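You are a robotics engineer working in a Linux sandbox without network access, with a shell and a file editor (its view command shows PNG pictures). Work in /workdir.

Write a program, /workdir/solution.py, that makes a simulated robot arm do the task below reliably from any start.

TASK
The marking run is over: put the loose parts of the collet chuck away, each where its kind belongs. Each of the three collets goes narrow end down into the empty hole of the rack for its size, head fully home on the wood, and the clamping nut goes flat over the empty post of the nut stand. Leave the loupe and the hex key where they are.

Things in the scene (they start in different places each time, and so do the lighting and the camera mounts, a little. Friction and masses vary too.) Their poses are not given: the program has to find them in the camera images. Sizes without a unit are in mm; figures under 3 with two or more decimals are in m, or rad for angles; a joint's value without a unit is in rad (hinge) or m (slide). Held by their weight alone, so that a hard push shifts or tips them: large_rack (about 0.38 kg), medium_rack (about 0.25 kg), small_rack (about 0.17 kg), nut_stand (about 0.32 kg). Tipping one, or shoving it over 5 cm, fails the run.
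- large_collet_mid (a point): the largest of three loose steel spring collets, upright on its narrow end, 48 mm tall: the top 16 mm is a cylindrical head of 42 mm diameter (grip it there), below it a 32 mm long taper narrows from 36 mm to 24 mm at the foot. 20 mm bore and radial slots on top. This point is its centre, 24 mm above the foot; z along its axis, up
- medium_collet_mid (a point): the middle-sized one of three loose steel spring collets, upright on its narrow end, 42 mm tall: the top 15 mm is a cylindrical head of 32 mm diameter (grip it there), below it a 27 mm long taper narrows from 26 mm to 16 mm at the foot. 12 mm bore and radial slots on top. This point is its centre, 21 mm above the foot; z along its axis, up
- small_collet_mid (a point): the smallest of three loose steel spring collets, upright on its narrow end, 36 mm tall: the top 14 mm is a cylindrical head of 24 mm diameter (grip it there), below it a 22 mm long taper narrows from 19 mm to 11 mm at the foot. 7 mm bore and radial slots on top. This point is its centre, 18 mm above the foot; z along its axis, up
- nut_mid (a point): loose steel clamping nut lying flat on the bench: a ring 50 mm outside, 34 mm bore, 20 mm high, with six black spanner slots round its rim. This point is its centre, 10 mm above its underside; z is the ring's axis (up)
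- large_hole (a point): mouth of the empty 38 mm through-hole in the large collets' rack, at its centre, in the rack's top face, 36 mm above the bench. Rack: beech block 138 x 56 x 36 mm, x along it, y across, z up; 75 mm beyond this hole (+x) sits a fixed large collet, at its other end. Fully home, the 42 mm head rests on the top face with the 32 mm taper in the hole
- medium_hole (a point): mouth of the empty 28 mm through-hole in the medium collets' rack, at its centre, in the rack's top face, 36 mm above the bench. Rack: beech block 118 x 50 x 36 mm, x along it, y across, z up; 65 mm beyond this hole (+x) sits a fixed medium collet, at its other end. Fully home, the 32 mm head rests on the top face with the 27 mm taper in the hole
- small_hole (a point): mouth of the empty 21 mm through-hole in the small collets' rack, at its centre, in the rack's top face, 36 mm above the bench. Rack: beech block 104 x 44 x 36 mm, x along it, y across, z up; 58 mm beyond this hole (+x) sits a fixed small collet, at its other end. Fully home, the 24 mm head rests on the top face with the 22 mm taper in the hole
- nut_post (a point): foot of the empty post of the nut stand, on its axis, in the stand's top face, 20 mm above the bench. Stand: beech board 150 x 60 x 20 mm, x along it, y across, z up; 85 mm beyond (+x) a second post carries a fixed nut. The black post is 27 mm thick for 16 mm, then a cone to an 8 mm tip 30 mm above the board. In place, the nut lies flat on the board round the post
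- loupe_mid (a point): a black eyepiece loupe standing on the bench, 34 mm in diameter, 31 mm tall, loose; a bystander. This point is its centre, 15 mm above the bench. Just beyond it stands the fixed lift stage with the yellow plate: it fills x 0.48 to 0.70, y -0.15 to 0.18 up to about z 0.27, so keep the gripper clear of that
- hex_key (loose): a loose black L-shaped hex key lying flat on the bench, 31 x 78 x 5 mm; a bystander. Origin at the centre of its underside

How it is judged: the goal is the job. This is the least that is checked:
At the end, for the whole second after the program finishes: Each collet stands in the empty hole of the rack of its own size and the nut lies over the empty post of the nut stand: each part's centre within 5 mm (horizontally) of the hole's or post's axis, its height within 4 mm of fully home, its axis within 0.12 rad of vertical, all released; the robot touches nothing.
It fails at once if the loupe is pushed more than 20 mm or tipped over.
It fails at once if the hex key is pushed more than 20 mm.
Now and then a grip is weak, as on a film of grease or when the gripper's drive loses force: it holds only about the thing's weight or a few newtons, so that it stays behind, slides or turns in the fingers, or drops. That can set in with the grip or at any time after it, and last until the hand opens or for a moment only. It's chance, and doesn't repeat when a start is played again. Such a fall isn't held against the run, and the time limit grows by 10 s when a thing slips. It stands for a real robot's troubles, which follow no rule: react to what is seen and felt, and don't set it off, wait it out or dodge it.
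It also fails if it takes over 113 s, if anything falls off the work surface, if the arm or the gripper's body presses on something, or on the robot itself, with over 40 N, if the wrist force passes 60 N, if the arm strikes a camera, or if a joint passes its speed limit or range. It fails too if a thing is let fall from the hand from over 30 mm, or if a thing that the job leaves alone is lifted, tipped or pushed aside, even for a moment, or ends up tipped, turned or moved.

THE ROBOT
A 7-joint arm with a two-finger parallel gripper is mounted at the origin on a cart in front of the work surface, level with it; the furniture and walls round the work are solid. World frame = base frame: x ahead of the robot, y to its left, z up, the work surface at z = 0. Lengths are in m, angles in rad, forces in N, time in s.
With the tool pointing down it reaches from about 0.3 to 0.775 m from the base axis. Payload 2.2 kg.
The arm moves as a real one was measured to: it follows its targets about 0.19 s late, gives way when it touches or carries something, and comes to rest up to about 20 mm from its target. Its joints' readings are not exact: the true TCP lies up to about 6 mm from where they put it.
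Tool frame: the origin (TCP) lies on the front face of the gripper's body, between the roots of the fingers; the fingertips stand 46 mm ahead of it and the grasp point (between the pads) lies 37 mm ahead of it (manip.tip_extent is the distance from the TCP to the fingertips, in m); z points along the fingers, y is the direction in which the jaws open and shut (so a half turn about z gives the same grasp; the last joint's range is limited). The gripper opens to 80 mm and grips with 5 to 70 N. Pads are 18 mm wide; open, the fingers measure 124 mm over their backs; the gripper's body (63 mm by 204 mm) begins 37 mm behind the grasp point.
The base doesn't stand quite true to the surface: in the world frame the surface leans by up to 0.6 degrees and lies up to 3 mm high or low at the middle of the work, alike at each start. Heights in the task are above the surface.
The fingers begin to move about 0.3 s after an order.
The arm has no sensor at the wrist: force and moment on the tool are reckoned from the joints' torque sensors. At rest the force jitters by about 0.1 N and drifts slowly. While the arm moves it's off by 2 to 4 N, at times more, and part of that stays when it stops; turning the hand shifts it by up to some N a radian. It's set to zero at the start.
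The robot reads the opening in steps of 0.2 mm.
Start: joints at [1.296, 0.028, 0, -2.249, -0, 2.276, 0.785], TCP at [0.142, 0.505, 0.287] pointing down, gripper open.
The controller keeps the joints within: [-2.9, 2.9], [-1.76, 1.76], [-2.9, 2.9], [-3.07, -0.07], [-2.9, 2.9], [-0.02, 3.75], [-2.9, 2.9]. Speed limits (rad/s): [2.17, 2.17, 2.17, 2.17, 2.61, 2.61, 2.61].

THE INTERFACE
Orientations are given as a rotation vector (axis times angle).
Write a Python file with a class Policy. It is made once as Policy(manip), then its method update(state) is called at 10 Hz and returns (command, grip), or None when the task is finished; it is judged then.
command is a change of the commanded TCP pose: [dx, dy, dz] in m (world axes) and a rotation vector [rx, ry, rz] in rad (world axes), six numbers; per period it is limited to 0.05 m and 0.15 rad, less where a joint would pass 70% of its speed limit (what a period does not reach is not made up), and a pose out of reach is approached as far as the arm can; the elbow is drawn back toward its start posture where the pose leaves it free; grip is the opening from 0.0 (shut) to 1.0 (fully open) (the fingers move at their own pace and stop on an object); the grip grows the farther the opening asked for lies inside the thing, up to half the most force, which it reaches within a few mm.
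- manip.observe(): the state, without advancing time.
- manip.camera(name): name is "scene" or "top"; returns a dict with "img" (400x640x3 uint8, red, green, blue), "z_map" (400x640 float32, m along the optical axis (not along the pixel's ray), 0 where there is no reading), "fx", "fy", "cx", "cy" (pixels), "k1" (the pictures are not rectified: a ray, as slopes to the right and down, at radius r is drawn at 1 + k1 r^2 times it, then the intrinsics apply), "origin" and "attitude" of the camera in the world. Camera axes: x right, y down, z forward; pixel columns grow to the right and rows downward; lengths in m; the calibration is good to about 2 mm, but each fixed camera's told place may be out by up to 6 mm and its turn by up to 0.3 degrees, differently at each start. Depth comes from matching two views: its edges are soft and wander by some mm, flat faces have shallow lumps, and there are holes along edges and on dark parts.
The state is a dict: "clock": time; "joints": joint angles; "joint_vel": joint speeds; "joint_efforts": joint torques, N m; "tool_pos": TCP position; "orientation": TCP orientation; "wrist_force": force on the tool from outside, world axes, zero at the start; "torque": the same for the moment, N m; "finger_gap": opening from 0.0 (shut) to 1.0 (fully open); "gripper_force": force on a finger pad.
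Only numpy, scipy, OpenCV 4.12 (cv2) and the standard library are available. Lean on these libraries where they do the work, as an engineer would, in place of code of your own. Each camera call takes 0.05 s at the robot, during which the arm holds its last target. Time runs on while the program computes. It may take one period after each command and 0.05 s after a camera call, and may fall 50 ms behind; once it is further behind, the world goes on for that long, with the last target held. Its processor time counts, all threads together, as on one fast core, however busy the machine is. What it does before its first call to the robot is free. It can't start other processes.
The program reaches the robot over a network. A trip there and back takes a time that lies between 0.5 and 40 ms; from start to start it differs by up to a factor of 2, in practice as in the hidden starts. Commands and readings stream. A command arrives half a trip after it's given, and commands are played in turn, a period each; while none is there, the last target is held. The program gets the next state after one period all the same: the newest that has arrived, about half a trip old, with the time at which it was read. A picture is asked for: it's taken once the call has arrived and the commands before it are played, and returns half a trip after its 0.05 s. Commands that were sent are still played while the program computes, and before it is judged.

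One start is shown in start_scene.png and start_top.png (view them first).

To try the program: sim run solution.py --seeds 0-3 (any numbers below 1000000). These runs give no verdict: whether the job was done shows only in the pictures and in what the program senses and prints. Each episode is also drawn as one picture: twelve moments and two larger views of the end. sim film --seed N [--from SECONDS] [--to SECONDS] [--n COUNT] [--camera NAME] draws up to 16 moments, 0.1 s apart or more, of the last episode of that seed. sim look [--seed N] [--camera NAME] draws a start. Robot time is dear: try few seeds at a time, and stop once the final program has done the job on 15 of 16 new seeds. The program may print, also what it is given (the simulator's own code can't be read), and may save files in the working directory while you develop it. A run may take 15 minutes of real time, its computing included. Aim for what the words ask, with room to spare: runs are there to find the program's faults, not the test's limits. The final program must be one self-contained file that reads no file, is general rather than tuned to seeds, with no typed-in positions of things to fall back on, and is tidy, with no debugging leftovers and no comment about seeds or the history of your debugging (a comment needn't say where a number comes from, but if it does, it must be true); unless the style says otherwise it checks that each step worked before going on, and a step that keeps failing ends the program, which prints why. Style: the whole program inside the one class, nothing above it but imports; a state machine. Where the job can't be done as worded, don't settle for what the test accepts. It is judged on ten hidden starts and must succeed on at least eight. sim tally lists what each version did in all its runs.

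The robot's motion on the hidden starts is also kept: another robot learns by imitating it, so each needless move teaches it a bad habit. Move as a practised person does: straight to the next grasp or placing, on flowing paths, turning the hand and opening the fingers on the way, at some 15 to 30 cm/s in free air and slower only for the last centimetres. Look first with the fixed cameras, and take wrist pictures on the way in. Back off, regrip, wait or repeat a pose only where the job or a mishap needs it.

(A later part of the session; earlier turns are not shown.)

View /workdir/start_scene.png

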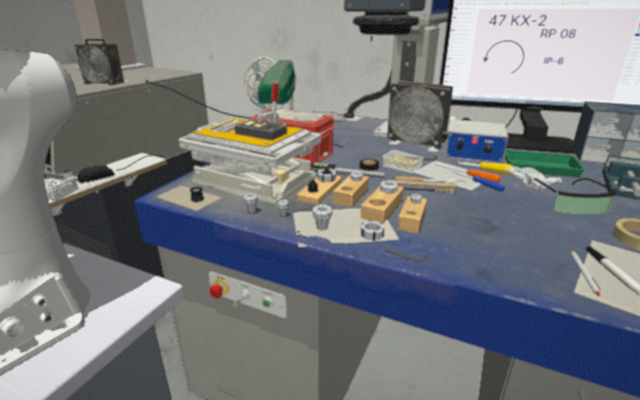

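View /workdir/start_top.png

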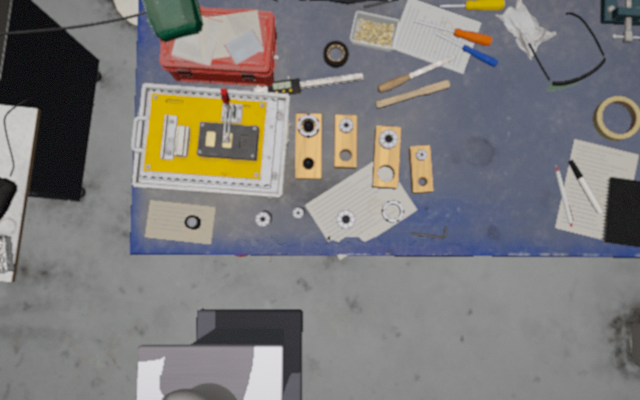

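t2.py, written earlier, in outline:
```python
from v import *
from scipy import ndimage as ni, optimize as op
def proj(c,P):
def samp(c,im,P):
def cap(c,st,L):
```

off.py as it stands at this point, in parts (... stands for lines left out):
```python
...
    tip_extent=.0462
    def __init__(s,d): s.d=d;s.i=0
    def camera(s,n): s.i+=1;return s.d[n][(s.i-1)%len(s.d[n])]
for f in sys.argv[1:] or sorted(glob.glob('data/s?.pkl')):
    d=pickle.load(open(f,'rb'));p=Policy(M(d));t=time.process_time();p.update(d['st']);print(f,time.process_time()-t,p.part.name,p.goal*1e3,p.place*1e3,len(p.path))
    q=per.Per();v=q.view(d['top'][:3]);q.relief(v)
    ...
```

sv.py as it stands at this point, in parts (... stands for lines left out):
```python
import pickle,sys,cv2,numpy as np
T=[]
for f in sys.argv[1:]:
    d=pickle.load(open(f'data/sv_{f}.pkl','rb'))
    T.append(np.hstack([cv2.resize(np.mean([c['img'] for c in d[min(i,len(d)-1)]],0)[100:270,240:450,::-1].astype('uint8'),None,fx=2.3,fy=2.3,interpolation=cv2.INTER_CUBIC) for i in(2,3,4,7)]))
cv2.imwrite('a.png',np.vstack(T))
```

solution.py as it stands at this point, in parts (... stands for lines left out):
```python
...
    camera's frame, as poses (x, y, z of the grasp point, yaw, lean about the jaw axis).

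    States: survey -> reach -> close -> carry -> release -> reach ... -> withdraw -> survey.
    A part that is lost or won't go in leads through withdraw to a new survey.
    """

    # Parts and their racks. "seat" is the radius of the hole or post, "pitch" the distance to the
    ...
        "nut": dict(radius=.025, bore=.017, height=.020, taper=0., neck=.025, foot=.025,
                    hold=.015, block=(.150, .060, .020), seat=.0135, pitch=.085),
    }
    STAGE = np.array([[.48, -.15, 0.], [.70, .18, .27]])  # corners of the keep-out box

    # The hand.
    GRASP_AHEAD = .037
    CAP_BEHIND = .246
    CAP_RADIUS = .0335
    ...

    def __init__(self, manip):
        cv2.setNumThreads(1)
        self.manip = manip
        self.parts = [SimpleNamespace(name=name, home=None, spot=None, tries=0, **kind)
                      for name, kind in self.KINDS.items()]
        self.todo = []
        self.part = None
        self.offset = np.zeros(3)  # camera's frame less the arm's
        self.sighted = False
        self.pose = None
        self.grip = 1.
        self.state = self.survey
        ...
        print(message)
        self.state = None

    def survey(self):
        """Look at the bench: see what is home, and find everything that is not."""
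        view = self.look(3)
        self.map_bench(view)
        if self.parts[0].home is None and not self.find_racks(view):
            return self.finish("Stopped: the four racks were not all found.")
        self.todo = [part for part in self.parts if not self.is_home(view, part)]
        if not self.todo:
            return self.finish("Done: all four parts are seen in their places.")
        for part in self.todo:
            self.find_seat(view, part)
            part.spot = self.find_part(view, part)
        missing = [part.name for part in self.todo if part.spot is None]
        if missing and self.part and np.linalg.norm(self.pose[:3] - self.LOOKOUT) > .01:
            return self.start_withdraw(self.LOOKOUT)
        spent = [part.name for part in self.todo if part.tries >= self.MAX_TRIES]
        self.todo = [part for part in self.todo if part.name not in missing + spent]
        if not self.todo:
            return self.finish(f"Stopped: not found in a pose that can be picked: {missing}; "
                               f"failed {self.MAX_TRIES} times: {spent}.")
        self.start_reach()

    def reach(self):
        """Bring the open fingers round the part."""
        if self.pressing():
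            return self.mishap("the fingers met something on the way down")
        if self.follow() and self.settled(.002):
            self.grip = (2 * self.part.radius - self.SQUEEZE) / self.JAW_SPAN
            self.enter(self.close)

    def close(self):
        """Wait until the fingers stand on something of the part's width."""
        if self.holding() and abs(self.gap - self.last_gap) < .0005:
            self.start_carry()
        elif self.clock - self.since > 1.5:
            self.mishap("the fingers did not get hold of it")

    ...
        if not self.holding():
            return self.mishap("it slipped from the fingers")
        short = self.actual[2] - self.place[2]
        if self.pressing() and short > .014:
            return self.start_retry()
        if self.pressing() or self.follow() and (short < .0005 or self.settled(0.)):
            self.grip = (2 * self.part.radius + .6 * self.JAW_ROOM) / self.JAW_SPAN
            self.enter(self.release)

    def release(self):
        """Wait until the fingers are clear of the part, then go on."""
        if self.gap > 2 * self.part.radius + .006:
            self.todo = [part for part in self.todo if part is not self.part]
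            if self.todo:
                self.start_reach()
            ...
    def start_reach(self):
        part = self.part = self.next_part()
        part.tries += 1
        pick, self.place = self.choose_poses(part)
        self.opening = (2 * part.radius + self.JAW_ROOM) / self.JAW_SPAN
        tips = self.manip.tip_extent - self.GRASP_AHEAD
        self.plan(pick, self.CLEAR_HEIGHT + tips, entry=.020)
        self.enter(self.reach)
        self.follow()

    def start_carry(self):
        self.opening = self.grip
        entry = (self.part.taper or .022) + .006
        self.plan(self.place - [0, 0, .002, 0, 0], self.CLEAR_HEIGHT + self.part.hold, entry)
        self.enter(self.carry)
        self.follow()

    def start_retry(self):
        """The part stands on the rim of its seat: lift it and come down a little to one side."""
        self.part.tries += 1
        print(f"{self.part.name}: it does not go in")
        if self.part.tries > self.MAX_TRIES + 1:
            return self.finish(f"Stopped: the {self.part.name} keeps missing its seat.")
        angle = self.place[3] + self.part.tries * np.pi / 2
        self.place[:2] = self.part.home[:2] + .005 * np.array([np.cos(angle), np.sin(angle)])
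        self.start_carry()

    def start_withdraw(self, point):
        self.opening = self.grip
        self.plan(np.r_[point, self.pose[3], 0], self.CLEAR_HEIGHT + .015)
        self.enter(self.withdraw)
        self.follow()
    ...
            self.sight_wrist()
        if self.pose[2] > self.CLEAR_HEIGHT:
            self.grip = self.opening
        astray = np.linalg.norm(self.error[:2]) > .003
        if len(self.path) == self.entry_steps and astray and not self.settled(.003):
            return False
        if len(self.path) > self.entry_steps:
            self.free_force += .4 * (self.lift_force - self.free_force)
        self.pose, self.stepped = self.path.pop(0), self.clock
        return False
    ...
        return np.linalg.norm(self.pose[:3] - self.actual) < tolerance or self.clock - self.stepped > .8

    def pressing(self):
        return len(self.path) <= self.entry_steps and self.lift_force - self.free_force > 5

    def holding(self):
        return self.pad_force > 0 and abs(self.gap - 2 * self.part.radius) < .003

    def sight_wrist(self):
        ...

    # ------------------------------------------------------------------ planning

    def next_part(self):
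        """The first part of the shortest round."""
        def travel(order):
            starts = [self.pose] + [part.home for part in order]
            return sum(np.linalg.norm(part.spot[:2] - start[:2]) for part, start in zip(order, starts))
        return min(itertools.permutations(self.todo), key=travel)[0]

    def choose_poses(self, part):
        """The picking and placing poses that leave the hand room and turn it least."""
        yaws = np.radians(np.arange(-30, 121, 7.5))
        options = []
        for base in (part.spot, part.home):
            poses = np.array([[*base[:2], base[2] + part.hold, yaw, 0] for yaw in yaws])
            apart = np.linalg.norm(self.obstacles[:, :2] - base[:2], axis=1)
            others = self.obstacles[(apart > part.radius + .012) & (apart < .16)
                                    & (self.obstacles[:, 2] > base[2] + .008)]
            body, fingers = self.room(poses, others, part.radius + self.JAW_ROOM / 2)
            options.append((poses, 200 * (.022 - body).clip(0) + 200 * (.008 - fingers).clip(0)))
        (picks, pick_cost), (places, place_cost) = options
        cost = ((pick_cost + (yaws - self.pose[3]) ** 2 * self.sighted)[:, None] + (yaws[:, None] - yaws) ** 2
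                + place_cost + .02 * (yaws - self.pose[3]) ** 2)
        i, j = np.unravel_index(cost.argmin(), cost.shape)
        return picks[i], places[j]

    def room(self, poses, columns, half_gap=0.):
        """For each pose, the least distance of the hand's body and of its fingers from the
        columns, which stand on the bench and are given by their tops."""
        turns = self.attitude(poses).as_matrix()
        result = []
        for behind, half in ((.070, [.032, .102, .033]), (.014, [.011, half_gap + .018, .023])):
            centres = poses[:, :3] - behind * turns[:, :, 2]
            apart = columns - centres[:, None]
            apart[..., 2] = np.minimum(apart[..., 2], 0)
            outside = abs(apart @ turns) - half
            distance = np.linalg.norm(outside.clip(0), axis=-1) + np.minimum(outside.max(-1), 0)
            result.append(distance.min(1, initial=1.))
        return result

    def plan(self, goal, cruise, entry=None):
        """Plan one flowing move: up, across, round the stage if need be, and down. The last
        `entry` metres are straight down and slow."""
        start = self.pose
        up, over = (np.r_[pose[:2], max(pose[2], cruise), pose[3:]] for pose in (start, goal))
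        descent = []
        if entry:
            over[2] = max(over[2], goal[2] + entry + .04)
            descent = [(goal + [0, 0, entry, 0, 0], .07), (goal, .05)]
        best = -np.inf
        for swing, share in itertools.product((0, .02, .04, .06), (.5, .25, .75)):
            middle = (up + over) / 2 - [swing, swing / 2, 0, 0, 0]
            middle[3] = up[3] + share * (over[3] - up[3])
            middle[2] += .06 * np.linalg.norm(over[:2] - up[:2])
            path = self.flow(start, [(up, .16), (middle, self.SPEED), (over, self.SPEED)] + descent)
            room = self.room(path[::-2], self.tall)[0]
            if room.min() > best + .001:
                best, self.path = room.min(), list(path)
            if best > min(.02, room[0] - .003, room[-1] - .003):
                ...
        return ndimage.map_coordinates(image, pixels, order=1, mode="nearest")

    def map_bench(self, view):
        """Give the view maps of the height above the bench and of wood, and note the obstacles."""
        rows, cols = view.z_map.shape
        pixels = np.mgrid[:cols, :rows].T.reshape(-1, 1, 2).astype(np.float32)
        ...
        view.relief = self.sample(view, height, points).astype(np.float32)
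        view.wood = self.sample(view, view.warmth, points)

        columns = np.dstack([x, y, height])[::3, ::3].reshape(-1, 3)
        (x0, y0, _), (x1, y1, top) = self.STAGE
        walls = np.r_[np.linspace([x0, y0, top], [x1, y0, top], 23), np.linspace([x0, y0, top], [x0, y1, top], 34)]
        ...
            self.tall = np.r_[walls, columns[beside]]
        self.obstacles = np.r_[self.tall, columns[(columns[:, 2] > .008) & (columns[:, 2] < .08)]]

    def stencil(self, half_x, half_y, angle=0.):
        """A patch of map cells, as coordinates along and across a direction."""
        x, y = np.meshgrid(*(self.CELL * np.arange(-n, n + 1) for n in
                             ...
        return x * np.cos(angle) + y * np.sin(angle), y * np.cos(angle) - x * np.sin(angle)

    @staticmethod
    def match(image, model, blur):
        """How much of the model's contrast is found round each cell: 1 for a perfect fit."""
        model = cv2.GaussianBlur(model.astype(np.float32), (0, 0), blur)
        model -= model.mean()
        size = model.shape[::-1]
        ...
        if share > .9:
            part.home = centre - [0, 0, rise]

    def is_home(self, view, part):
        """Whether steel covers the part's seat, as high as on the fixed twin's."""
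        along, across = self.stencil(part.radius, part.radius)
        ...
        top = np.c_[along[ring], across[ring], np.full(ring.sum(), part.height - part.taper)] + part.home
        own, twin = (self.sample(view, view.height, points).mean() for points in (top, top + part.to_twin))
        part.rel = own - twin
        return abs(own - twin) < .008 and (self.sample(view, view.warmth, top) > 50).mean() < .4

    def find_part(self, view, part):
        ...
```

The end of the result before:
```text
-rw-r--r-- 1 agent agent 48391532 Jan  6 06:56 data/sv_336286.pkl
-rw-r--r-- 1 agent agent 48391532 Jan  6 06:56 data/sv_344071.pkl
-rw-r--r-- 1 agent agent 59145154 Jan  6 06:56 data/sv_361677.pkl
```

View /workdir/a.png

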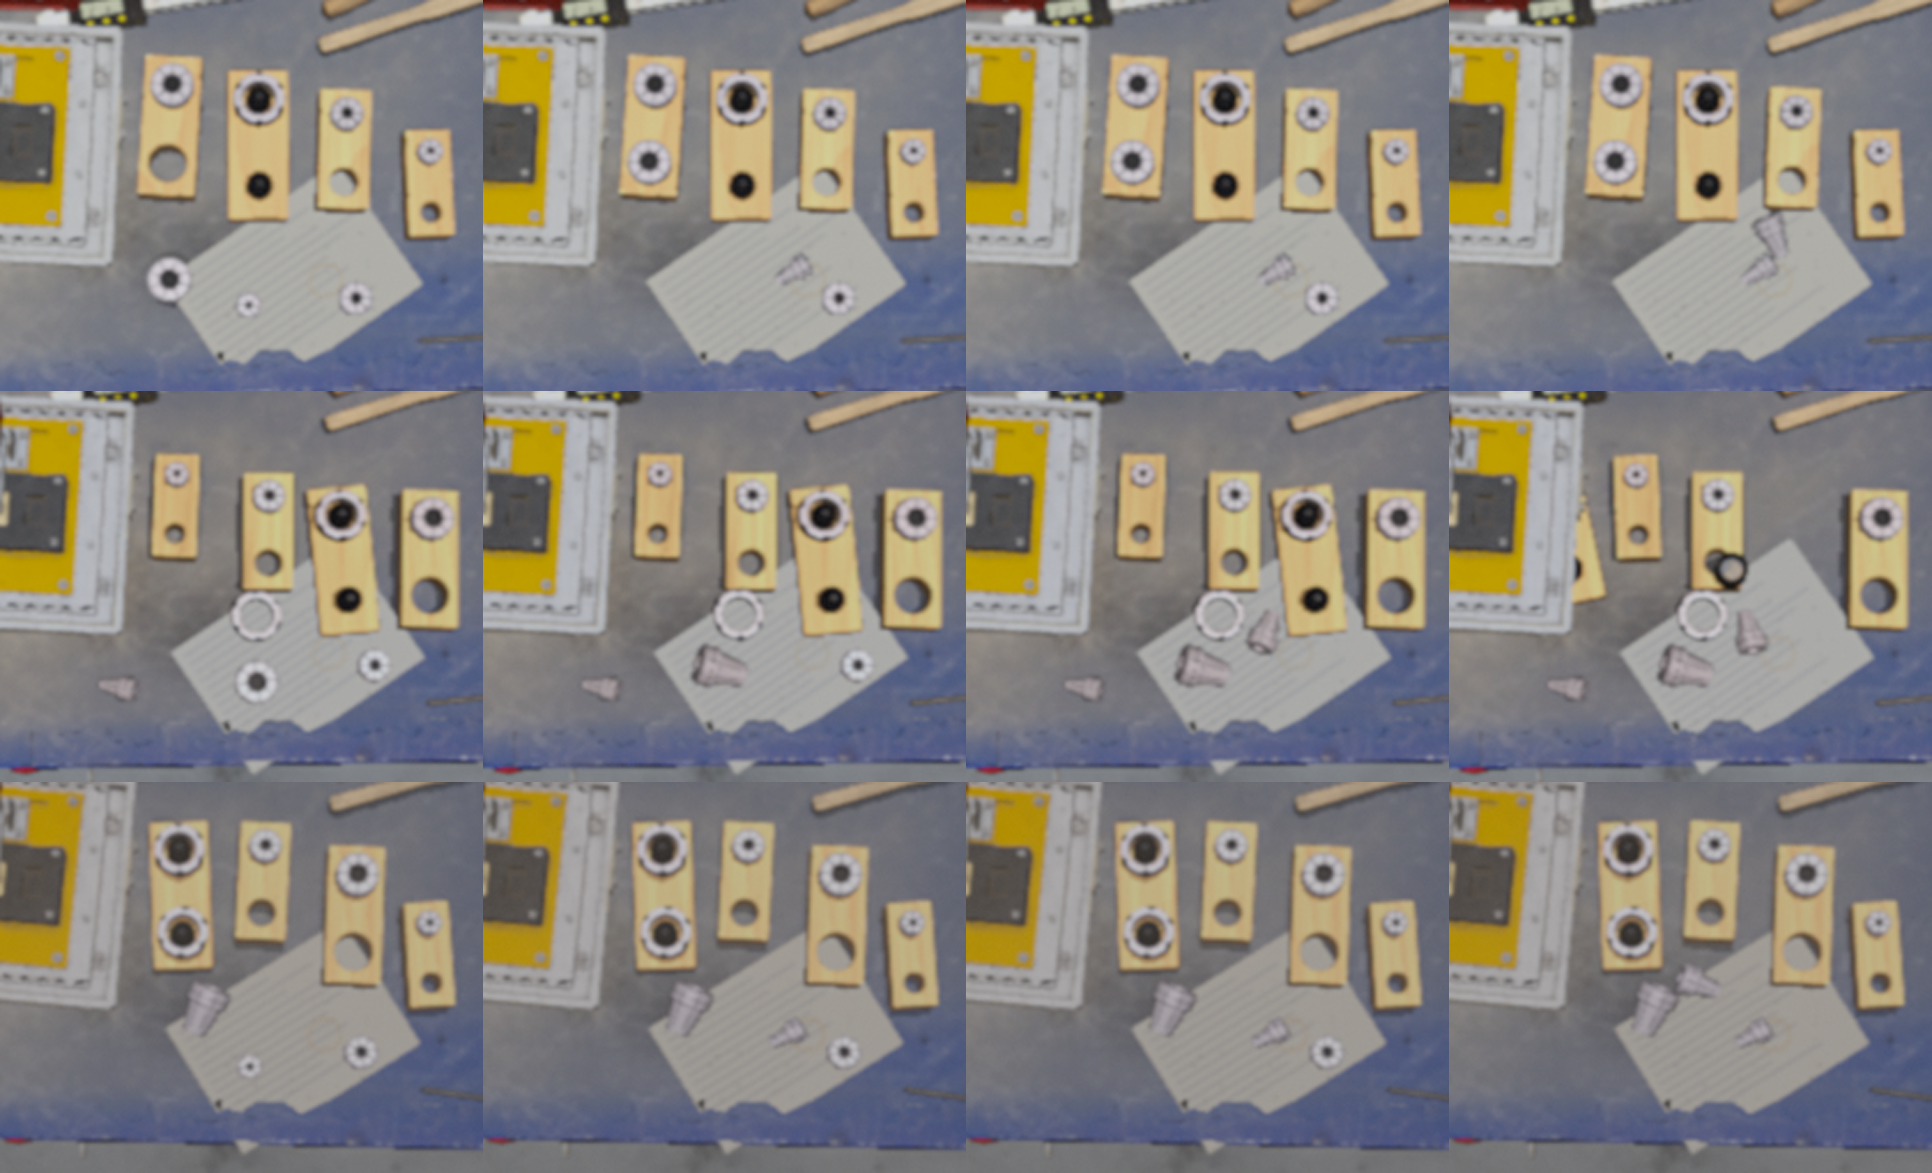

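```bash
cd /workdir; python3 - <<'E'
s=open('solution.py').read()
def sub(a,b):
    global s
    assert s.count(a)==1,(a,s.count(a)); s=s.replace(a,b)
def block(a,b,new):
    global s
    i=s.index(a); j=s.index(b,i) if b else len(s); s=s[:i]+new+s[j:]
sub("hold=.015","hold=.016")
sub("home=None, spot=None, tries=0, **kind)","home=None, spot=None, axis=self.UP, tries=0, **kind)")
sub("        self.manip = manip\n","        self.manip = manip\n        # home: the centre of the seat in the wood's top face; spot: the centre of the part's underside.\n")
sub("    # The hand.\n","    UP = np.array([0., 0., 1.])\n\n    # The hand.\n")
sub("keep-out box\n\n","keep-out box\n")
sub("    A part that is lost or won't go in leads through withdraw to a new survey.\n","    A part that is lost leads through withdraw to a new survey; a collet found on its side is\n    picked with a leaning hand and turned upright on the way.\n")
block("    def survey(self):","    def reach(self):",'''    def survey(self):
        """Look at the bench: see what is home, and find everything that is not."""
        first = self.part is None
        view = self.look(3)
        self.map_bench(view)
        if first and not self.find_racks(view):
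            return self.give_up_looking("the four racks were not all found")
        self.todo = [part for part in self.parts if first or not self.is_home(view, part)]
        if not self.todo:
            return self.finish("Done: all four parts are seen in their places.")
        if not first and np.linalg.norm(self.pose[:3] - self.LOOKOUT) > .01:
            return self.start_withdraw(self.LOOKOUT)
        self.find_parts(view)
        missing = [part.name for part in self.todo if part.spot is None]
        spent = [part.name for part in self.todo if part.tries >= self.MAX_TRIES]
        self.todo = [part for part in self.todo if part.name not in missing + spent]
        if not self.todo or first and missing:
            return self.give_up_looking("; ".join(
                [f"the {name} is not seen anywhere it can be picked" for name in missing]
                + [f"the {name} failed {self.MAX_TRIES} times" for name in spent]))
        for part in self.todo:
            self.find_seat(view, part)
        if first:
            self.note_fixtures(view)
        self.start_reach()

    def give_up_looking(self, why):
        if self.clock - self.since > 1.5:
            self.finish(f"Stopped: {why}.")

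''')
sub("self.follow() and self.settled(.002)","self.follow() and self.settled(.003)")
sub("            self.start_carry()\n        elif","            self.misses = 0\n            self.start_carry()\n        elif")
block("        if self.pressing() and short > .014:","    def release",'''        if self.pressing() or self.follow() and (short < -.001 or self.settled(0.)):
            if short > .014:
                return self.start_retry()
            self.grip = (2 * self.part.radius + .6 * self.JAW_ROOM) / self.JAW_SPAN
            self.pose[2] = max(self.pose[2], self.actual[2] - .002)
            self.enter(self.release)

''')
sub('''radius + .006:
''','''radius + .002:
            self.part.spot, self.part.axis = self.part.home - self.part.taper * self.UP, self.UP
''')
sub("self.place - [0, 0, .002, 0, 0]","self.place - [0, 0, .003, 0, 0]")
sub("        pick, self.place = self.choose_poses(part)\n","        pick, self.place = self.choose_poses(part)\n")
sub("    def start_carry(self):","    def start_carry(self, aside=(0, 0)):")
sub("self.place - [0, 0, .003, 0, 0]","self.place + [*aside, -.003, 0, 0]")
block("        self.part.tries += 1\n        print","    def start_withdraw",'''        self.misses += 1
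        if self.misses > self.MAX_TRIES:
            return self.finish(f"Stopped: the {self.part.name} keeps missing its seat.")
        print(f"{self.part.name}: it does not go in")
        angle = self.place[3] + np.pi * (0, 1, .5, 1.5)[(self.misses - 1) % 4]
        self.start_carry(.005 * np.array([np.cos(angle), np.sin(angle)]))

''')
sub("np.r_[point, self.pose[3], 0]","np.r_[point, np.clip(self.pose[3], -1, 2), 0]")
sub('''        astray = np.linalg.norm(self.error[:2]) > .003
        if len(self.path) == self.entry_steps and astray and not self.settled(.003):
            return False
        if len(self.path) > self.entry_steps:
''','''        astray = np.linalg.norm(self.error[:2]) > self.part.radius / 4
        if len(self.path) == self.entry_steps and astray and not self.settled(0.):
            return False
        if self.sightings:
''')
sub('''        return len(self.path) <= self.entry_steps and self.lift_force - self.free_force > 5''','''        """Whether something holds the hand up on its way down, which starts at the last sighting."""
        return not self.sightings and self.lift_force - self.free_force > 5''')
sub("abs(self.gap - 2 * self.part.radius) < .003","abs(self.gap + .001 - 2 * self.part.radius) < .0035")
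sub("return self.pad_force > 0 and abs","return abs")
sub("if self.holding() and abs(","if self.holding() and self.pad_force > 0 and abs(")
block("    def next_part","    def room",'''    def next_part(self):
        """The first part of the shortest round. Fallen collets wait until there is more room."""
        def travel(order):
            starts = [self.pose] + [part.home for part in order]
            return sum(np.linalg.norm(part.spot[:2] - start[:2]) for part, start in zip(order, starts))
        standing = [part for part in self.todo if part.axis is self.UP]
        return min(itertools.permutations(standing or self.todo), key=travel)[0]

    def grasps(self, part):
        """Ways to take the part: picking poses, with the yaws and the lean that can place it."""
        if part.axis is self.UP:
            yaws = np.radians(np.arange(-30, 121, 7.5))
            yield np.array([[*part.spot + part.hold * self.UP, yaw, 0] for yaw in yaws]), yaws, 0
            return
        yaws = np.radians(np.arange(-120, 151, 15))
        heading, topple = np.arctan2(part.axis[1], part.axis[0]), np.arccos(part.axis[2])
        point = part.spot + (part.height - .003) * part.axis
        point[2] += max(.015 - part.radius, 0)  # keeps the fingers' corners off the bench
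        for half_turns, lean in itertools.product((-1, 0, 1), topple * np.array([.4, .5, .6])):
            yaw, side = heading + half_turns * np.pi, -1 if half_turns else 1
            if yaws[0] <= yaw <= yaws[-1]:
                yield np.array([[*point, yaw, side * lean]]), yaws, side * (lean - topple)

    def choose_poses(self, part):
        """The picking and placing poses that leave the hand room and turn it least."""
        columns = [self.fixtures, self.tall]
        rim = np.array([[np.cos(angle), np.sin(angle), 0] for angle in np.arange(12) * np.pi / 6])
        for other in self.parts:
            if other is not part and other.spot is not None:
                outline = rim + self.UP * np.linalg.norm(other.axis[:2])
                columns += [other.spot + other.foot * outline,
                            other.spot + other.height * other.axis + other.radius * outline]
        columns = np.vstack(columns)
        choices = []
        for picks, yaws, lean in self.grasps(part):
            held = self.attitude(picks[0]).inv().apply(picks[0, :3] - part.spot)
            places = np.array([[*part.home - part.taper * self.UP, yaw, lean] for yaw in yaws])
            places[:, :3] += self.attitude(places).apply(held)
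            first_turn = (picks[:, 3] - self.pose[3]) ** 2 * (1 if self.sighted else .05)
            cost = ((self.crowding(picks, columns, part) + first_turn)[:, None]
                    + (picks[:, 3:4] - yaws) ** 2 + self.crowding(places, columns, part))
            i, j = np.unravel_index(cost.argmin(), cost.shape)
            choices.append((cost[i, j] + picks[i, 4] ** 2 + lean ** 2, picks[i], places[j]))
        return min(choices, key=lambda choice: choice[0])[1:]

    def crowding(self, poses, columns, part):
        """A cost for each pose that brings body, fingers or wrist near something, or overreaches."""
        near = columns[np.linalg.norm(columns[:, :2] - poses[0, :2], axis=1) < .16]
        body, fingers = self.room(poses, near, part.radius + self.JAW_ROOM / 2)
        wrists = (poses[:, :3] - self.attitude(poses).apply([0, 0, self.CAP_BEHIND]))[:, :2]
        from_stage = np.linalg.norm(wrists - wrists.clip(*self.STAGE[:, :2]), axis=1)
        return (200 * (.022 - body).clip(0) + 200 * (.008 - fingers).clip(0) + 100 * (.16 - from_stage).clip(0)
                + 100 * (np.linalg.norm(wrists, axis=1) - .62).clip(0))

''')
sub('''            apart[..., 2] = np.minimum(apart[..., 2], 0)
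''','''            apart[..., 2] = np.minimum(apart[..., 2], 0)
''')
sub("descent = [(goal + [0, 0, entry, 0, 0], .07), (goal, .05)]","descent = [(goal + [0, 0, entry, 0, 0], .07), (goal + [0, 0, .008, 0, 0], .06), (goal, .03)]")
block("        columns = np.dstack([x, y, height])","    def stencil",'''        view.cells = cells
        view.columns = np.dstack([x, y, height])[::3, ::3][valid[::3, ::3]]

    def note_fixtures(self, view):
        """Remember all that stands on the bench besides the loose parts."""
        def away(points):
            return np.all([np.linalg.norm(points[..., :2] - part.spot[:2], axis=-1) > part.radius + .014
                           for part in self.parts], axis=0)
        self.ground = view.relief * away(view.cells)
        x, y, z = view.columns.T
        self.fixtures = view.columns[(z > .012) & (z < .08) & away(view.columns)]
        (x0, y0, _), (x1, y1, top) = self.STAGE
        walls = [np.linspace([x0, y0, top], end, 30) for end in ([x1, y0, top], [x0, y1, top])]
        self.tall = np.vstack(walls + [view.columns[(z >= .08) & (x < x1) & (y < y0)]])

''')
sub("the bench and of wood, and note the obstacles.","the bench and of wood.")
sub("        self.sighted = False\n","        self.ground = np.zeros(self.MAP_SHAPE, np.float32)  # relief of all but the loose parts\n        self.sighted = False\n")
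block("    def is_home",None,'''    def top_face(self, part, centre):
        """Points on the ring that an upright part shows from above."""
        along, across = self.stencil(part.radius, part.radius)
        ring = abs(np.hypot(along, across) - (part.bore + part.radius) / 2) < .002
        return centre + np.c_[along[ring], across[ring], np.zeros(ring.sum())]

    def is_home(self, view, part):
        """Whether the part shows its bore over its seat, and stands as high as its fixed twin."""
        top = part.home + (part.height - part.taper) * self.UP
        centre, share = self.find_disc(view, view.img[..., 2], top, part.bore, .006)
        own, twin = (self.sample(view, view.height, self.top_face(part, point)).mean()
                     for point in (centre, top + part.to_twin))
        wooden = self.sample(view, view.warmth, self.top_face(part, centre)) > 50
        part.rel = own - twin, share, wooden.mean()
        return share > .9 and abs(own - twin) < .008 and wooden.mean() < .3

    def find_parts(self, view):
        """Set the spot and axis of each part still to do; its spot is None if it is not seen."""
        relief = view.relief - self.ground
        free = ndimage.maximum_filter(view.relief, 9) < .09
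        for part in self.parts:
            waiting = any(part is other for other in self.todo)
            for point in [part.home + part.to_twin] + [part.home] * (not waiting):
                free &= np.linalg.norm(view.cells - point[:2], axis=-1) > part.radius + .005
        finds = []
        for part in self.todo:
            part.spot = None
            found = list(self.find_standing(view, part, relief, free))
            if part.taper and self.part:
                found += self.find_lying(view, part, relief, free)
            finds += [(score, part, spot, axis) for score, spot, axis in found]
        taken = []
        self.finds = finds
        for _, part, spot, axis in sorted(finds, key=lambda find: -find[0]):
            middle = (spot + .6 * part.height * axis)[:2]
            if part.spot is None and all(np.linalg.norm(middle - other) > .018 for other in taken):
                part.spot, part.axis = spot, axis
                taken.append(middle)

    def peaks(self, score):
        """The best few matches: their scores, and the points of bench or rack beneath them."""
        levels = np.array([0] + [part.block[2] for part in self.parts])
        for _ in range(4):
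            cell = np.unravel_index(score.argmax(), score.shape)
            if score[cell] < .6:
                return
            level = levels[abs(.85 * levels - self.ground[cell]).argmin()] * (self.ground[cell] > .013)
            yield float(score[cell]), np.r_[self.MAP_CORNER + self.CELL * np.array(cell), level]
            cv2.circle(score, (int(cell[1]), int(cell[0])), 10, 0, -1)

    def find_standing(self, view, part, relief, free):
        """Score, spot and axis of each bump that has the upright part's shape, bore and sheen."""
        reach = part.radius + .012
        apart = np.hypot(*self.stencil(reach, reach))
        solid = (apart < part.radius) & (apart >= (0 if part.taper else part.bore))
        blue = view.img[..., 2]
        bench = np.median(self.sample(view, blue, view.columns[abs(view.columns[:, 2]) < .005]))
        for score, base in self.peaks(self.match(relief, .92 * part.height * solid) * free):
            centre, share = self.find_disc(view, blue, base + part.height * self.UP, part.bore, .007)
            sheen = np.percentile(self.sample(view, blue, self.top_face(part, centre)), 25) / bench
            part.cands = getattr(part, "cands", []) + [np.round([score, share, sheen], 2).tolist()]
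            if share > .9 and sheen > 1:
                yield score, centre - part.height * self.UP, self.UP

    def find_lying(self, view, part, relief, free):
        """Score, spot and axis of each bump that has the shape of the collet on its side."""
        tilt = np.arctan2(part.radius - part.foot, part.taper)
        middle = .6 * part.height
        stations = np.array([0, part.taper, part.taper + 1e-4, part.height]) - middle
        radii = np.array([part.foot, part.neck, part.radius, part.radius])
        rise = part.foot * np.cos(tilt) + middle * np.sin(tilt)
        scores = []
        for angle in np.radians(np.arange(0, 360, 30)):
            along, across = self.stencil(middle + .008, middle + .008, angle)
            girth = np.interp(along, stations, radii, left=0, right=0) ** 2 - across ** 2
            model = (girth > 0) * (rise + along * np.tan(tilt) + np.sqrt(girth.clip(0)))
            scores.append(self.match(relief, .92 * model))

        # The outline from above, as complex numbers along and across the axis.
        side = stations * np.cos(tilt) + 1j * radii
        bulge = part.radius * np.sin(tilt)
        side = np.r_[side[0].real - part.foot * np.sin(tilt), side,
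                     side[-1].real + .7 * (bulge + 1j * part.radius), side[-1].real + bulge]
        lengths = np.r_[0, np.cumsum(abs(np.diff(side)))]
        side = np.interp(np.linspace(0, lengths[-1], 21), lengths, side)
        outline = np.r_[side, side[-2::-1].conj()]
        for score, base in self.peaks(np.max(scores, axis=0) * free):
            if score > .8:
                centre, heading = self.fit_outline(view, outline, base + rise * self.UP)
                axis = np.r_[np.cos(tilt) * np.array([np.cos(heading), np.sin(heading)]), np.sin(tilt)]
                yield score - .1, centre - middle * axis, axis  # a part that shows its bore ranks first

    def fit_outline(self, view, outline, centre):
        """The place and heading near `centre` at which the colour changes all along the outline."""
        points, normals = (outline[1:] + outline[:-1]) / 2, 1j * np.diff(outline) / abs(np.diff(outline))
        grid = np.c_[np.mgrid[-1:1:9j, -1:1:9j].reshape(2, -1).T, np.zeros(81)]
        heading = 0.
        for span, turns in ((.007, np.linspace(-np.pi, np.pi, 37)[1:]), (.002, np.linspace(-.16, .16, 9))):
            trials, headings = centre + span * grid, heading + turns
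            sides = np.exp(1j * headings)[:, None] * (points + [[[.002]], [[-.002]]] * normals)
            probes = np.stack([sides.real, sides.imag, 0 * sides.real], -1)[:, None] + trials[:, None, None]
            outer, inner = np.log(1 + np.stack([self.sample(view, view.img[..., i], probes) for i in range(3)], -1))
            contrast = abs((outer - inner).mean(-1)) + 5 * (outer - inner).std(-1)
            score = np.sqrt(contrast.clip(0, .4)).mean(-1)
            i, j = np.unravel_index(score.argmax(), score.shape)
            centre, heading = trials[i], headings[j]
        return centre, heading
''')
sub("def match(image, model, blur):","def match(image, model):");sub("(0, 0), blur)","(0, 0), 2.3)")
open('solution.py','w').write(s)
E
cat > sv2.py <<'E'
import pickle,sys,cv2,numpy as np,time,glob
from solution import Policy
from t2 import proj
np.set_printoptions(precision=2,suppress=True,linewidth=200)
st=pickle.load(open('data/s0.pkl','rb'))['st']
class M:
    tip_extent=.0462
    def camera(s,n): return s.l.pop(0)
for f in sorted(glob.glob('data/s?.pkl')):
    m=M();m.l=pickle.load(open(f,'rb'))['top'];p=Policy(m);p.update(st);print([a.cands for a in p.parts])
T=[]
for f in sys.argv[1:]:
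    d=pickle.load(open(f'data/sv_{f}.pkl','rb'));m=M();p=Policy(m);m.l=list(d[0]);p.update(st);row=[];print([a.cands for a in p.parts])
    for i in (1,3,4,7):
        i=min(i,len(d)-1);m.l=list(d[i]);t=time.process_time();v=p.look(3);p.map_bench(v);p.todo=[a for a in p.parts if not p.is_home(v,a)];p.find_parts(v)
        print(f,i,'%.2f'%(time.process_time()-t),[a.name[0] for a in p.todo],[(round(s,2),a.name[0],int(x[2]<1),int(sp[1]*1e3)) for s,a,sp,x in p.finds])
        im=cv2.resize(v.img[...,::-1].astype('uint8'),None,fx=4,fy=4,interpolation=cv2.INTER_CUBIC)
        for a in p.todo:
            if a.spot is None: continue
            u=(proj(d[i][0],np.array([a.spot,a.spot+a.height*a.axis]))*4+1.5).round().astype(int);c=dict(l=(0,0,255),m=(0,255,0),s=(255,0,0),n=(0,255,255))[a.name[0]]
            cv2.line(im,u[0],u[1],c);cv2.circle(im,u[1],3,c)
            print('    ',a.name,*p.choose_poses(a))
        row.append(im[680:1040,800:1720])
    T.append(np.vstack([np.hstack(row[:2]),np.hstack(row[2:])]))
cv2.imwrite('a.png',np.vstack(T))
E
OMP_NUM_THREADS=1 python3 sv2.py 361677 336286 344071
```

View /workdir/a.png

```text
[[[0.97, 1.0, 1.53], [0.91, 0.47, 1.14], [0.72, 0.53, 1.05], [0.7, 1.0, 0.8]], [[0.97, 1.0, 1.57], [0.87, 0.92, 1.09], [0.84, 1.0, 1.28], [0.83, 1.0, 1.37]], [[0.98, 1.0, 1.46], [0.91, 0.86, 0.32], [0.87, 0.97, 0.92], [0.83, 1.0, 1.36]], [[0.9, 1.0, 1.5]]]
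[[[0.98, 1.0, 1.49], [0.89, 0.42, 1.08], [0.7, 0.56, 0.98], [0.67, 0.89, 0.52]], [[0.97, 1.0, 1.42], [0.9, 0.94, 1.07], [0.84, 1.0, 1.36], [0.82, 1.0, 1.25]], [[0.95, 1.0, 1.43], [0.93, 0.94, 0.91], [0.92, 0.92, 0.21], [0.83, 1.0, 1.26]], [[0.86, 1.0, 1.36], [0.7, 0.67, 0.61]]]
[[[0.97, 1.0, 1.47], [0.85, 0.58, 1.4], [0.71, 0.56, 1.08], [0.69, 1.0, 0.67]], [[0.99, 1.0, 1.43], [0.87, 0.89, 1.03], [0.84, 1.0, 1.23], [0.82, 0.86, 0.3]], [[0.96, 1.0, 1.4], [0.93, 0.92, 0.25], [0.89, 1.0, 1.24], [0.87, 1.0, 0.92]], [[0.9, 1.0, 1.41]]]
[[[0.98, 1.0, 1.59], [0.86, 0.25, 1.11], [0.71, 1.0, 0.92], [0.69, 0.53, 1.09]], [[0.98, 1.0, 1.52], [0.89, 0.75, 1.2], [0.88, 1.0, 1.36], [0.86, 0.89, 1.02]], [[0.97, 1.0, 1.5], [0.92, 0.92, 0.43], [0.88, 0.92, 0.87], [0.88, 1.0, 1.36]], [[0.87, 1.0, 1.47]]]
[[[0.98, 1.0, 1.51], [0.9, 0.44, 1.27], [0.71, 0.69, 0.96], [0.69, 1.0, 0.83]], [[0.98, 1.0, 1.44], [0.91, 0.89, 0.81], [0.85, 1.0, 1.29], [0.81, 0.86, 0.32]], [[0.96, 1.0, 1.46], [0.92, 0.92, 0.68], [0.92, 0.83, 0.31], [0.85, 1.0, 1.31]], [[0.78, 1.0, 1.39], [0.7, 0.47, 0.56]]]
[[[0.97, 1.0, 1.58], [0.74, 0.56, 0.94], [0.74, 0.61, 1.33], [0.71, 1.0, 0.78]], [[0.96, 1.0, 1.56], [0.9, 0.89, 0.94], [0.86, 1.0, 1.09], [0.84, 1.0, 1.33]], [[0.98, 1.0, 1.49], [0.93, 1.0, 1.4], [0.93, 0.83, 0.31], [0.89, 0.94, 0.83]], [[0.84, 1.0, 1.45], [0.66, 0.5, 0.57]]]
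[[[0.98, 1.0, 1.51], [0.9, 0.44, 1.27], [0.71, 0.69, 0.96], [0.69, 1.0, 0.83]], [[0.98, 1.0, 1.44], [0.91, 0.89, 0.81], [0.85, 1.0, 1.29], [0.81, 0.86, 0.32]], [[0.96, 1.0, 1.46], [0.92, 0.92, 0.68], [0.92, 0.83, 0.31], [0.85, 1.0, 1.31]], [[0.78, 1.0, 1.39], [0.7, 0.47, 0.56]]]
361677 1 0.83 ['l', 'm', 's', 'n'] [(0.99, 'l', 0, -218), (0.82, 'l', 1, -238), (0.8, 'l', 1, -375), (0.99, 'm', 0, -389), (0.86, 'm', 0, -218), (0.76, 'm', 0, -286), (0.78, 'm', 1, -381), (0.74, 'm', 1, -321), (0.96, 's', 0, -286), (0.87, 's', 0, -390), (0.83, 's', 1, -264)]
     large collet [ 0.44 -0.22  0.04  1.44  0.  ] [ 0.57 -0.21  0.05  1.44  0.  ]
     medium collet [ 0.43 -0.39  0.04  0.26  0.  ] [ 0.55 -0.38  0.05  0.26  0.  ]
     small collet [ 0.43 -0.29  0.03 -0.13  0.  ] [ 0.51 -0.47  0.05 -0.13  0.  ]
361677 3 0.47 ['m', 's', 'n'] [(0.99, 'm', 0, -389), (0.76, 'm', 1, -418), (0.85, 's', 0, -390), (0.82, 's', 1, -333)]
     medium collet [ 0.43 -0.39  0.04  0.26  0.  ] [ 0.55 -0.38  0.05  0.26  0.  ]
     small collet [ 0.47 -0.36  0.02  2.09 -0.51] [ 0.51 -0.46  0.05  2.62  0.77]
361677 4 0.47 ['m', 's', 'n'] [(0.99, 'm', 0, -389), (0.77, 'm', 1, -418), (0.87, 's', 0, -390), (0.85, 's', 1, -333)]
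     medium collet [ 0.43 -0.39  0.04  0.26  0.  ] [ 0.55 -0.38  0.05  0.26  0.  ]
     small collet [ 0.47 -0.36  0.02  2.09 -0.51] [ 0.51 -0.46  0.05  2.62  0.77]
361677 7 0.37 ['m', 's', 'n'] [(0.83, 'm', 0, -348), (0.77, 'm', 1, -373), (0.71, 's', 0, -340)]
     medium collet [ 0.5  -0.35  0.04 -0.26  0.  ] [ 0.55 -0.38  0.05  0.13  0.  ]
     small collet [ 0.47 -0.34  0.03 -0.26  0.  ] [ 0.51 -0.47  0.05 -0.26  0.  ]
[[[0.97, 1.0, 1.58], [0.74, 0.56, 0.94], [0.74, 0.61, 1.33], [0.71, 1.0, 0.78]], [[0.96, 1.0, 1.56], [0.9, 0.89, 0.94], [0.86, 1.0, 1.09], [0.84, 1.0, 1.33]], [[0.98, 1.0, 1.49], [0.93, 1.0, 1.4], [0.93, 0.83, 0.31], [0.89, 0.94, 0.83]], [[0.84, 1.0, 1.45], [0.66, 0.5, 0.57]]]
336286 1 0.71 ['l', 'm', 's', 'n'] [(0.97, 'l', 0, -290), (0.82, 'l', 1, -305), (0.75, 'l', 1, -386), (0.98, 'm', 0, -406), (0.84, 'm', 0, -292), (0.82, 'm', 1, -391), (0.93, 's', 0, -407), (0.83, 's', 1, -137), (0.85, 'n', 0, -215)]
     large collet [ 0.43 -0.29  0.04  0.13  0.  ] [ 0.51 -0.46  0.05  0.13  0.  ]
     medium collet [ 0.44 -0.41  0.04  0.26  0.  ] [ 0.54 -0.3   0.05  0.26  0.  ]
     small collet [ 0.43 -0.17  0.02 -1.79  0.51] [ 0.58 -0.22  0.05  1.05 -0.77]
     nut [ 0.45 -0.22  0.02  1.44  0.  ] [ 0.51 -0.38  0.04  1.57  0.  ]
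336286 3 0.88 ['l', 'm', 's', 'n'] [(0.82, 'l', 1, -296), (0.77, 'l', 1, -387), (0.99, 'm', 0, -406), (0.81, 'm', 1, -389), (0.77, 'm', 1, -251), (0.76, 'm', 1, -288), (0.9, 's', 0, -407), (0.79, 's', 0, -265), (0.85, 's', 1, -137), (0.72, 's', 1, -295)]
     large collet [ 0.45 -0.25  0.02  1.3   0.52] [ 0.51 -0.46  0.05 -0.26 -0.78]
     medium collet [ 0.44 -0.41  0.04  0.26  0.  ] [ 0.54 -0.3   0.05  0.26  0.  ]
     small collet [ 0.43 -0.17  0.02 -1.79  0.51] [ 0.58 -0.22  0.05  1.05 -0.77]
336286 4 0.89 ['l', 'm', 's', 'n'] [(0.82, 'l', 1, -296), (0.71, 'l', 1, -280), (0.78, 'm', 0, -319), (0.77, 'm', 1, -251), (0.76, 'm', 1, -344), (0.75, 'm', 1, -284), (0.89, 's', 0, -319), (0.83, 's', 1, -137), (0.72, 's', 1, -341)]
     large collet [ 0.45 -0.25  0.02  1.3   0.52] [ 0.51 -0.46  0.05  0.26 -0.78]
     medium collet [ 0.47 -0.33  0.02 -0.35 -0.77] [ 0.54 -0.3   0.05 -2.09  0.51]
     small collet [ 0.47 -0.32  0.03  1.57  0.  ] [ 0.58 -0.21  0.05  1.44  0.  ]
336286 7 1.04 ['l', 'm', 's', 'n'] [(0.82, 'l', 1, -295), (0.78, 'l', 1, -281), (0.79, 'm', 0, -324), (0.78, 'm', 1, -296), (0.78, 'm', 1, -284), (0.72, 'm', 1, -170), (0.72, 'm', 1, -247), (0.83, 's', 0, -324), (0.84, 's', 1, -137), (0.71, 's', 1, -284)]
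     large collet [ 0.45 -0.25  0.02  1.3   0.52] [ 0.51 -0.46  0.05  0.26 -0.78]
     medium collet [ 0.47 -0.32  0.04  0.13  0.  ] [ 0.54 -0.3   0.05  0.13  0.  ]
     small collet [ 0.42 -0.17  0.02 -1.83  0.51] [ 0.58 -0.22  0.05  1.05 -0.77]
[[[0.98, 1.0, 1.55], [0.89, 0.36, 1.26], [0.78, 0.58, 0.97], [0.7, 0.92, 0.86]], [[0.99, 1.0, 1.5], [0.93, 0.94, 0.93], [0.87, 1.0, 1.32], [0.82, 0.81, 0.49]], [[0.97, 1.0, 1.48], [0.92, 0.81, 0.44], [0.9, 0.92, 0.74], [0.86, 1.0, 1.34]], [[0.94, 1.0, 1.46], [0.64, 0.53, 0.62]]]
344071 1 0.79 ['l', 'm', 's', 'n'] [(0.98, 'l', 0, -207), (0.84, 'l', 1, -232), (0.82, 'l', 1, -439), (0.98, 'm', 0, -401), (0.89, 'm', 0, -207), (0.78, 'm', 0, -293), (0.79, 'm', 1, -400), (0.79, 'm', 1, -301), (0.96, 's', 0, -294), (0.83, 's', 0, -402), (0.84, 's', 1, -268), (0.9, 'n', 0, -124)]
     large collet [ 0.43 -0.21  0.04  0.26  0.  ] [ 0.54 -0.39  0.05 -0.13  0.  ]
     medium collet [ 0.44 -0.4   0.04  0.    0.  ] [ 0.58 -0.3   0.05  0.    0.  ]
     small collet [ 0.43 -0.29  0.03  0.39  0.  ] [ 0.51 -0.47  0.05  0.39  0.  ]
     nut [ 0.42 -0.12  0.02  0.52  0.  ] [ 0.56 -0.23  0.04  1.44  0.  ]
344071 3 0.76 ['l', 'm', 's'] [(0.88, 'l', 1, -238), (0.83, 'l', 1, -439), (0.97, 'm', 0, -401), (0.6, 'm', 0, -355), (0.78, 'm', 1, -401), (0.73, 'm', 1, -238), (0.83, 's', 0, -402), (0.82, 's', 0, -359), (0.85, 's', 1, -332)]
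     large collet [ 0.5  -0.25  0.02 -0.39  0.52] [ 0.54 -0.39  0.05 -0.26 -0.78]
     medium collet [ 0.44 -0.4   0.04  0.13  0.  ] [ 0.58 -0.3   0.05  0.    0.  ]
     small collet [ 0.47 -0.36  0.02  2.09 -0.51] [ 0.51 -0.47  0.05  2.36  0.77]
344071 4 0.82 ['l', 'm', 's'] [(0.88, 'l', 1, -237), (0.81, 'l', 1, -439), (0.98, 'm', 0, -401), (0.8, 'm', 1, -401), (0.74, 'm', 1, -237), (0.85, 's', 0, -402), (0.86, 's', 1, -331)]
     large collet [ 0.5  -0.25  0.02 -0.39  0.52] [ 0.54 -0.39  0.05 -0.26 -0.78]
     medium collet [ 0.44 -0.4   0.04  0.26  0.  ] [ 0.58 -0.3   0.05  0.    0.  ]
     small collet [ 0.47 -0.36  0.02  2.01 -0.51] [ 0.51 -0.47  0.05  2.36  0.77]
344071 7 0.58 ['l', 'm', 's'] [(0.81, 'l', 1, -237), (0.86, 's', 1, -332)]
     large collet [ 0.5  -0.25  0.02 -0.39  0.52] [ 0.54 -0.39  0.05 -0.26 -0.78]
     small collet [ 0.47 -0.36  0.02  2.05 -0.51] [ 0.51 -0.47  0.05  2.36  0.77]
```

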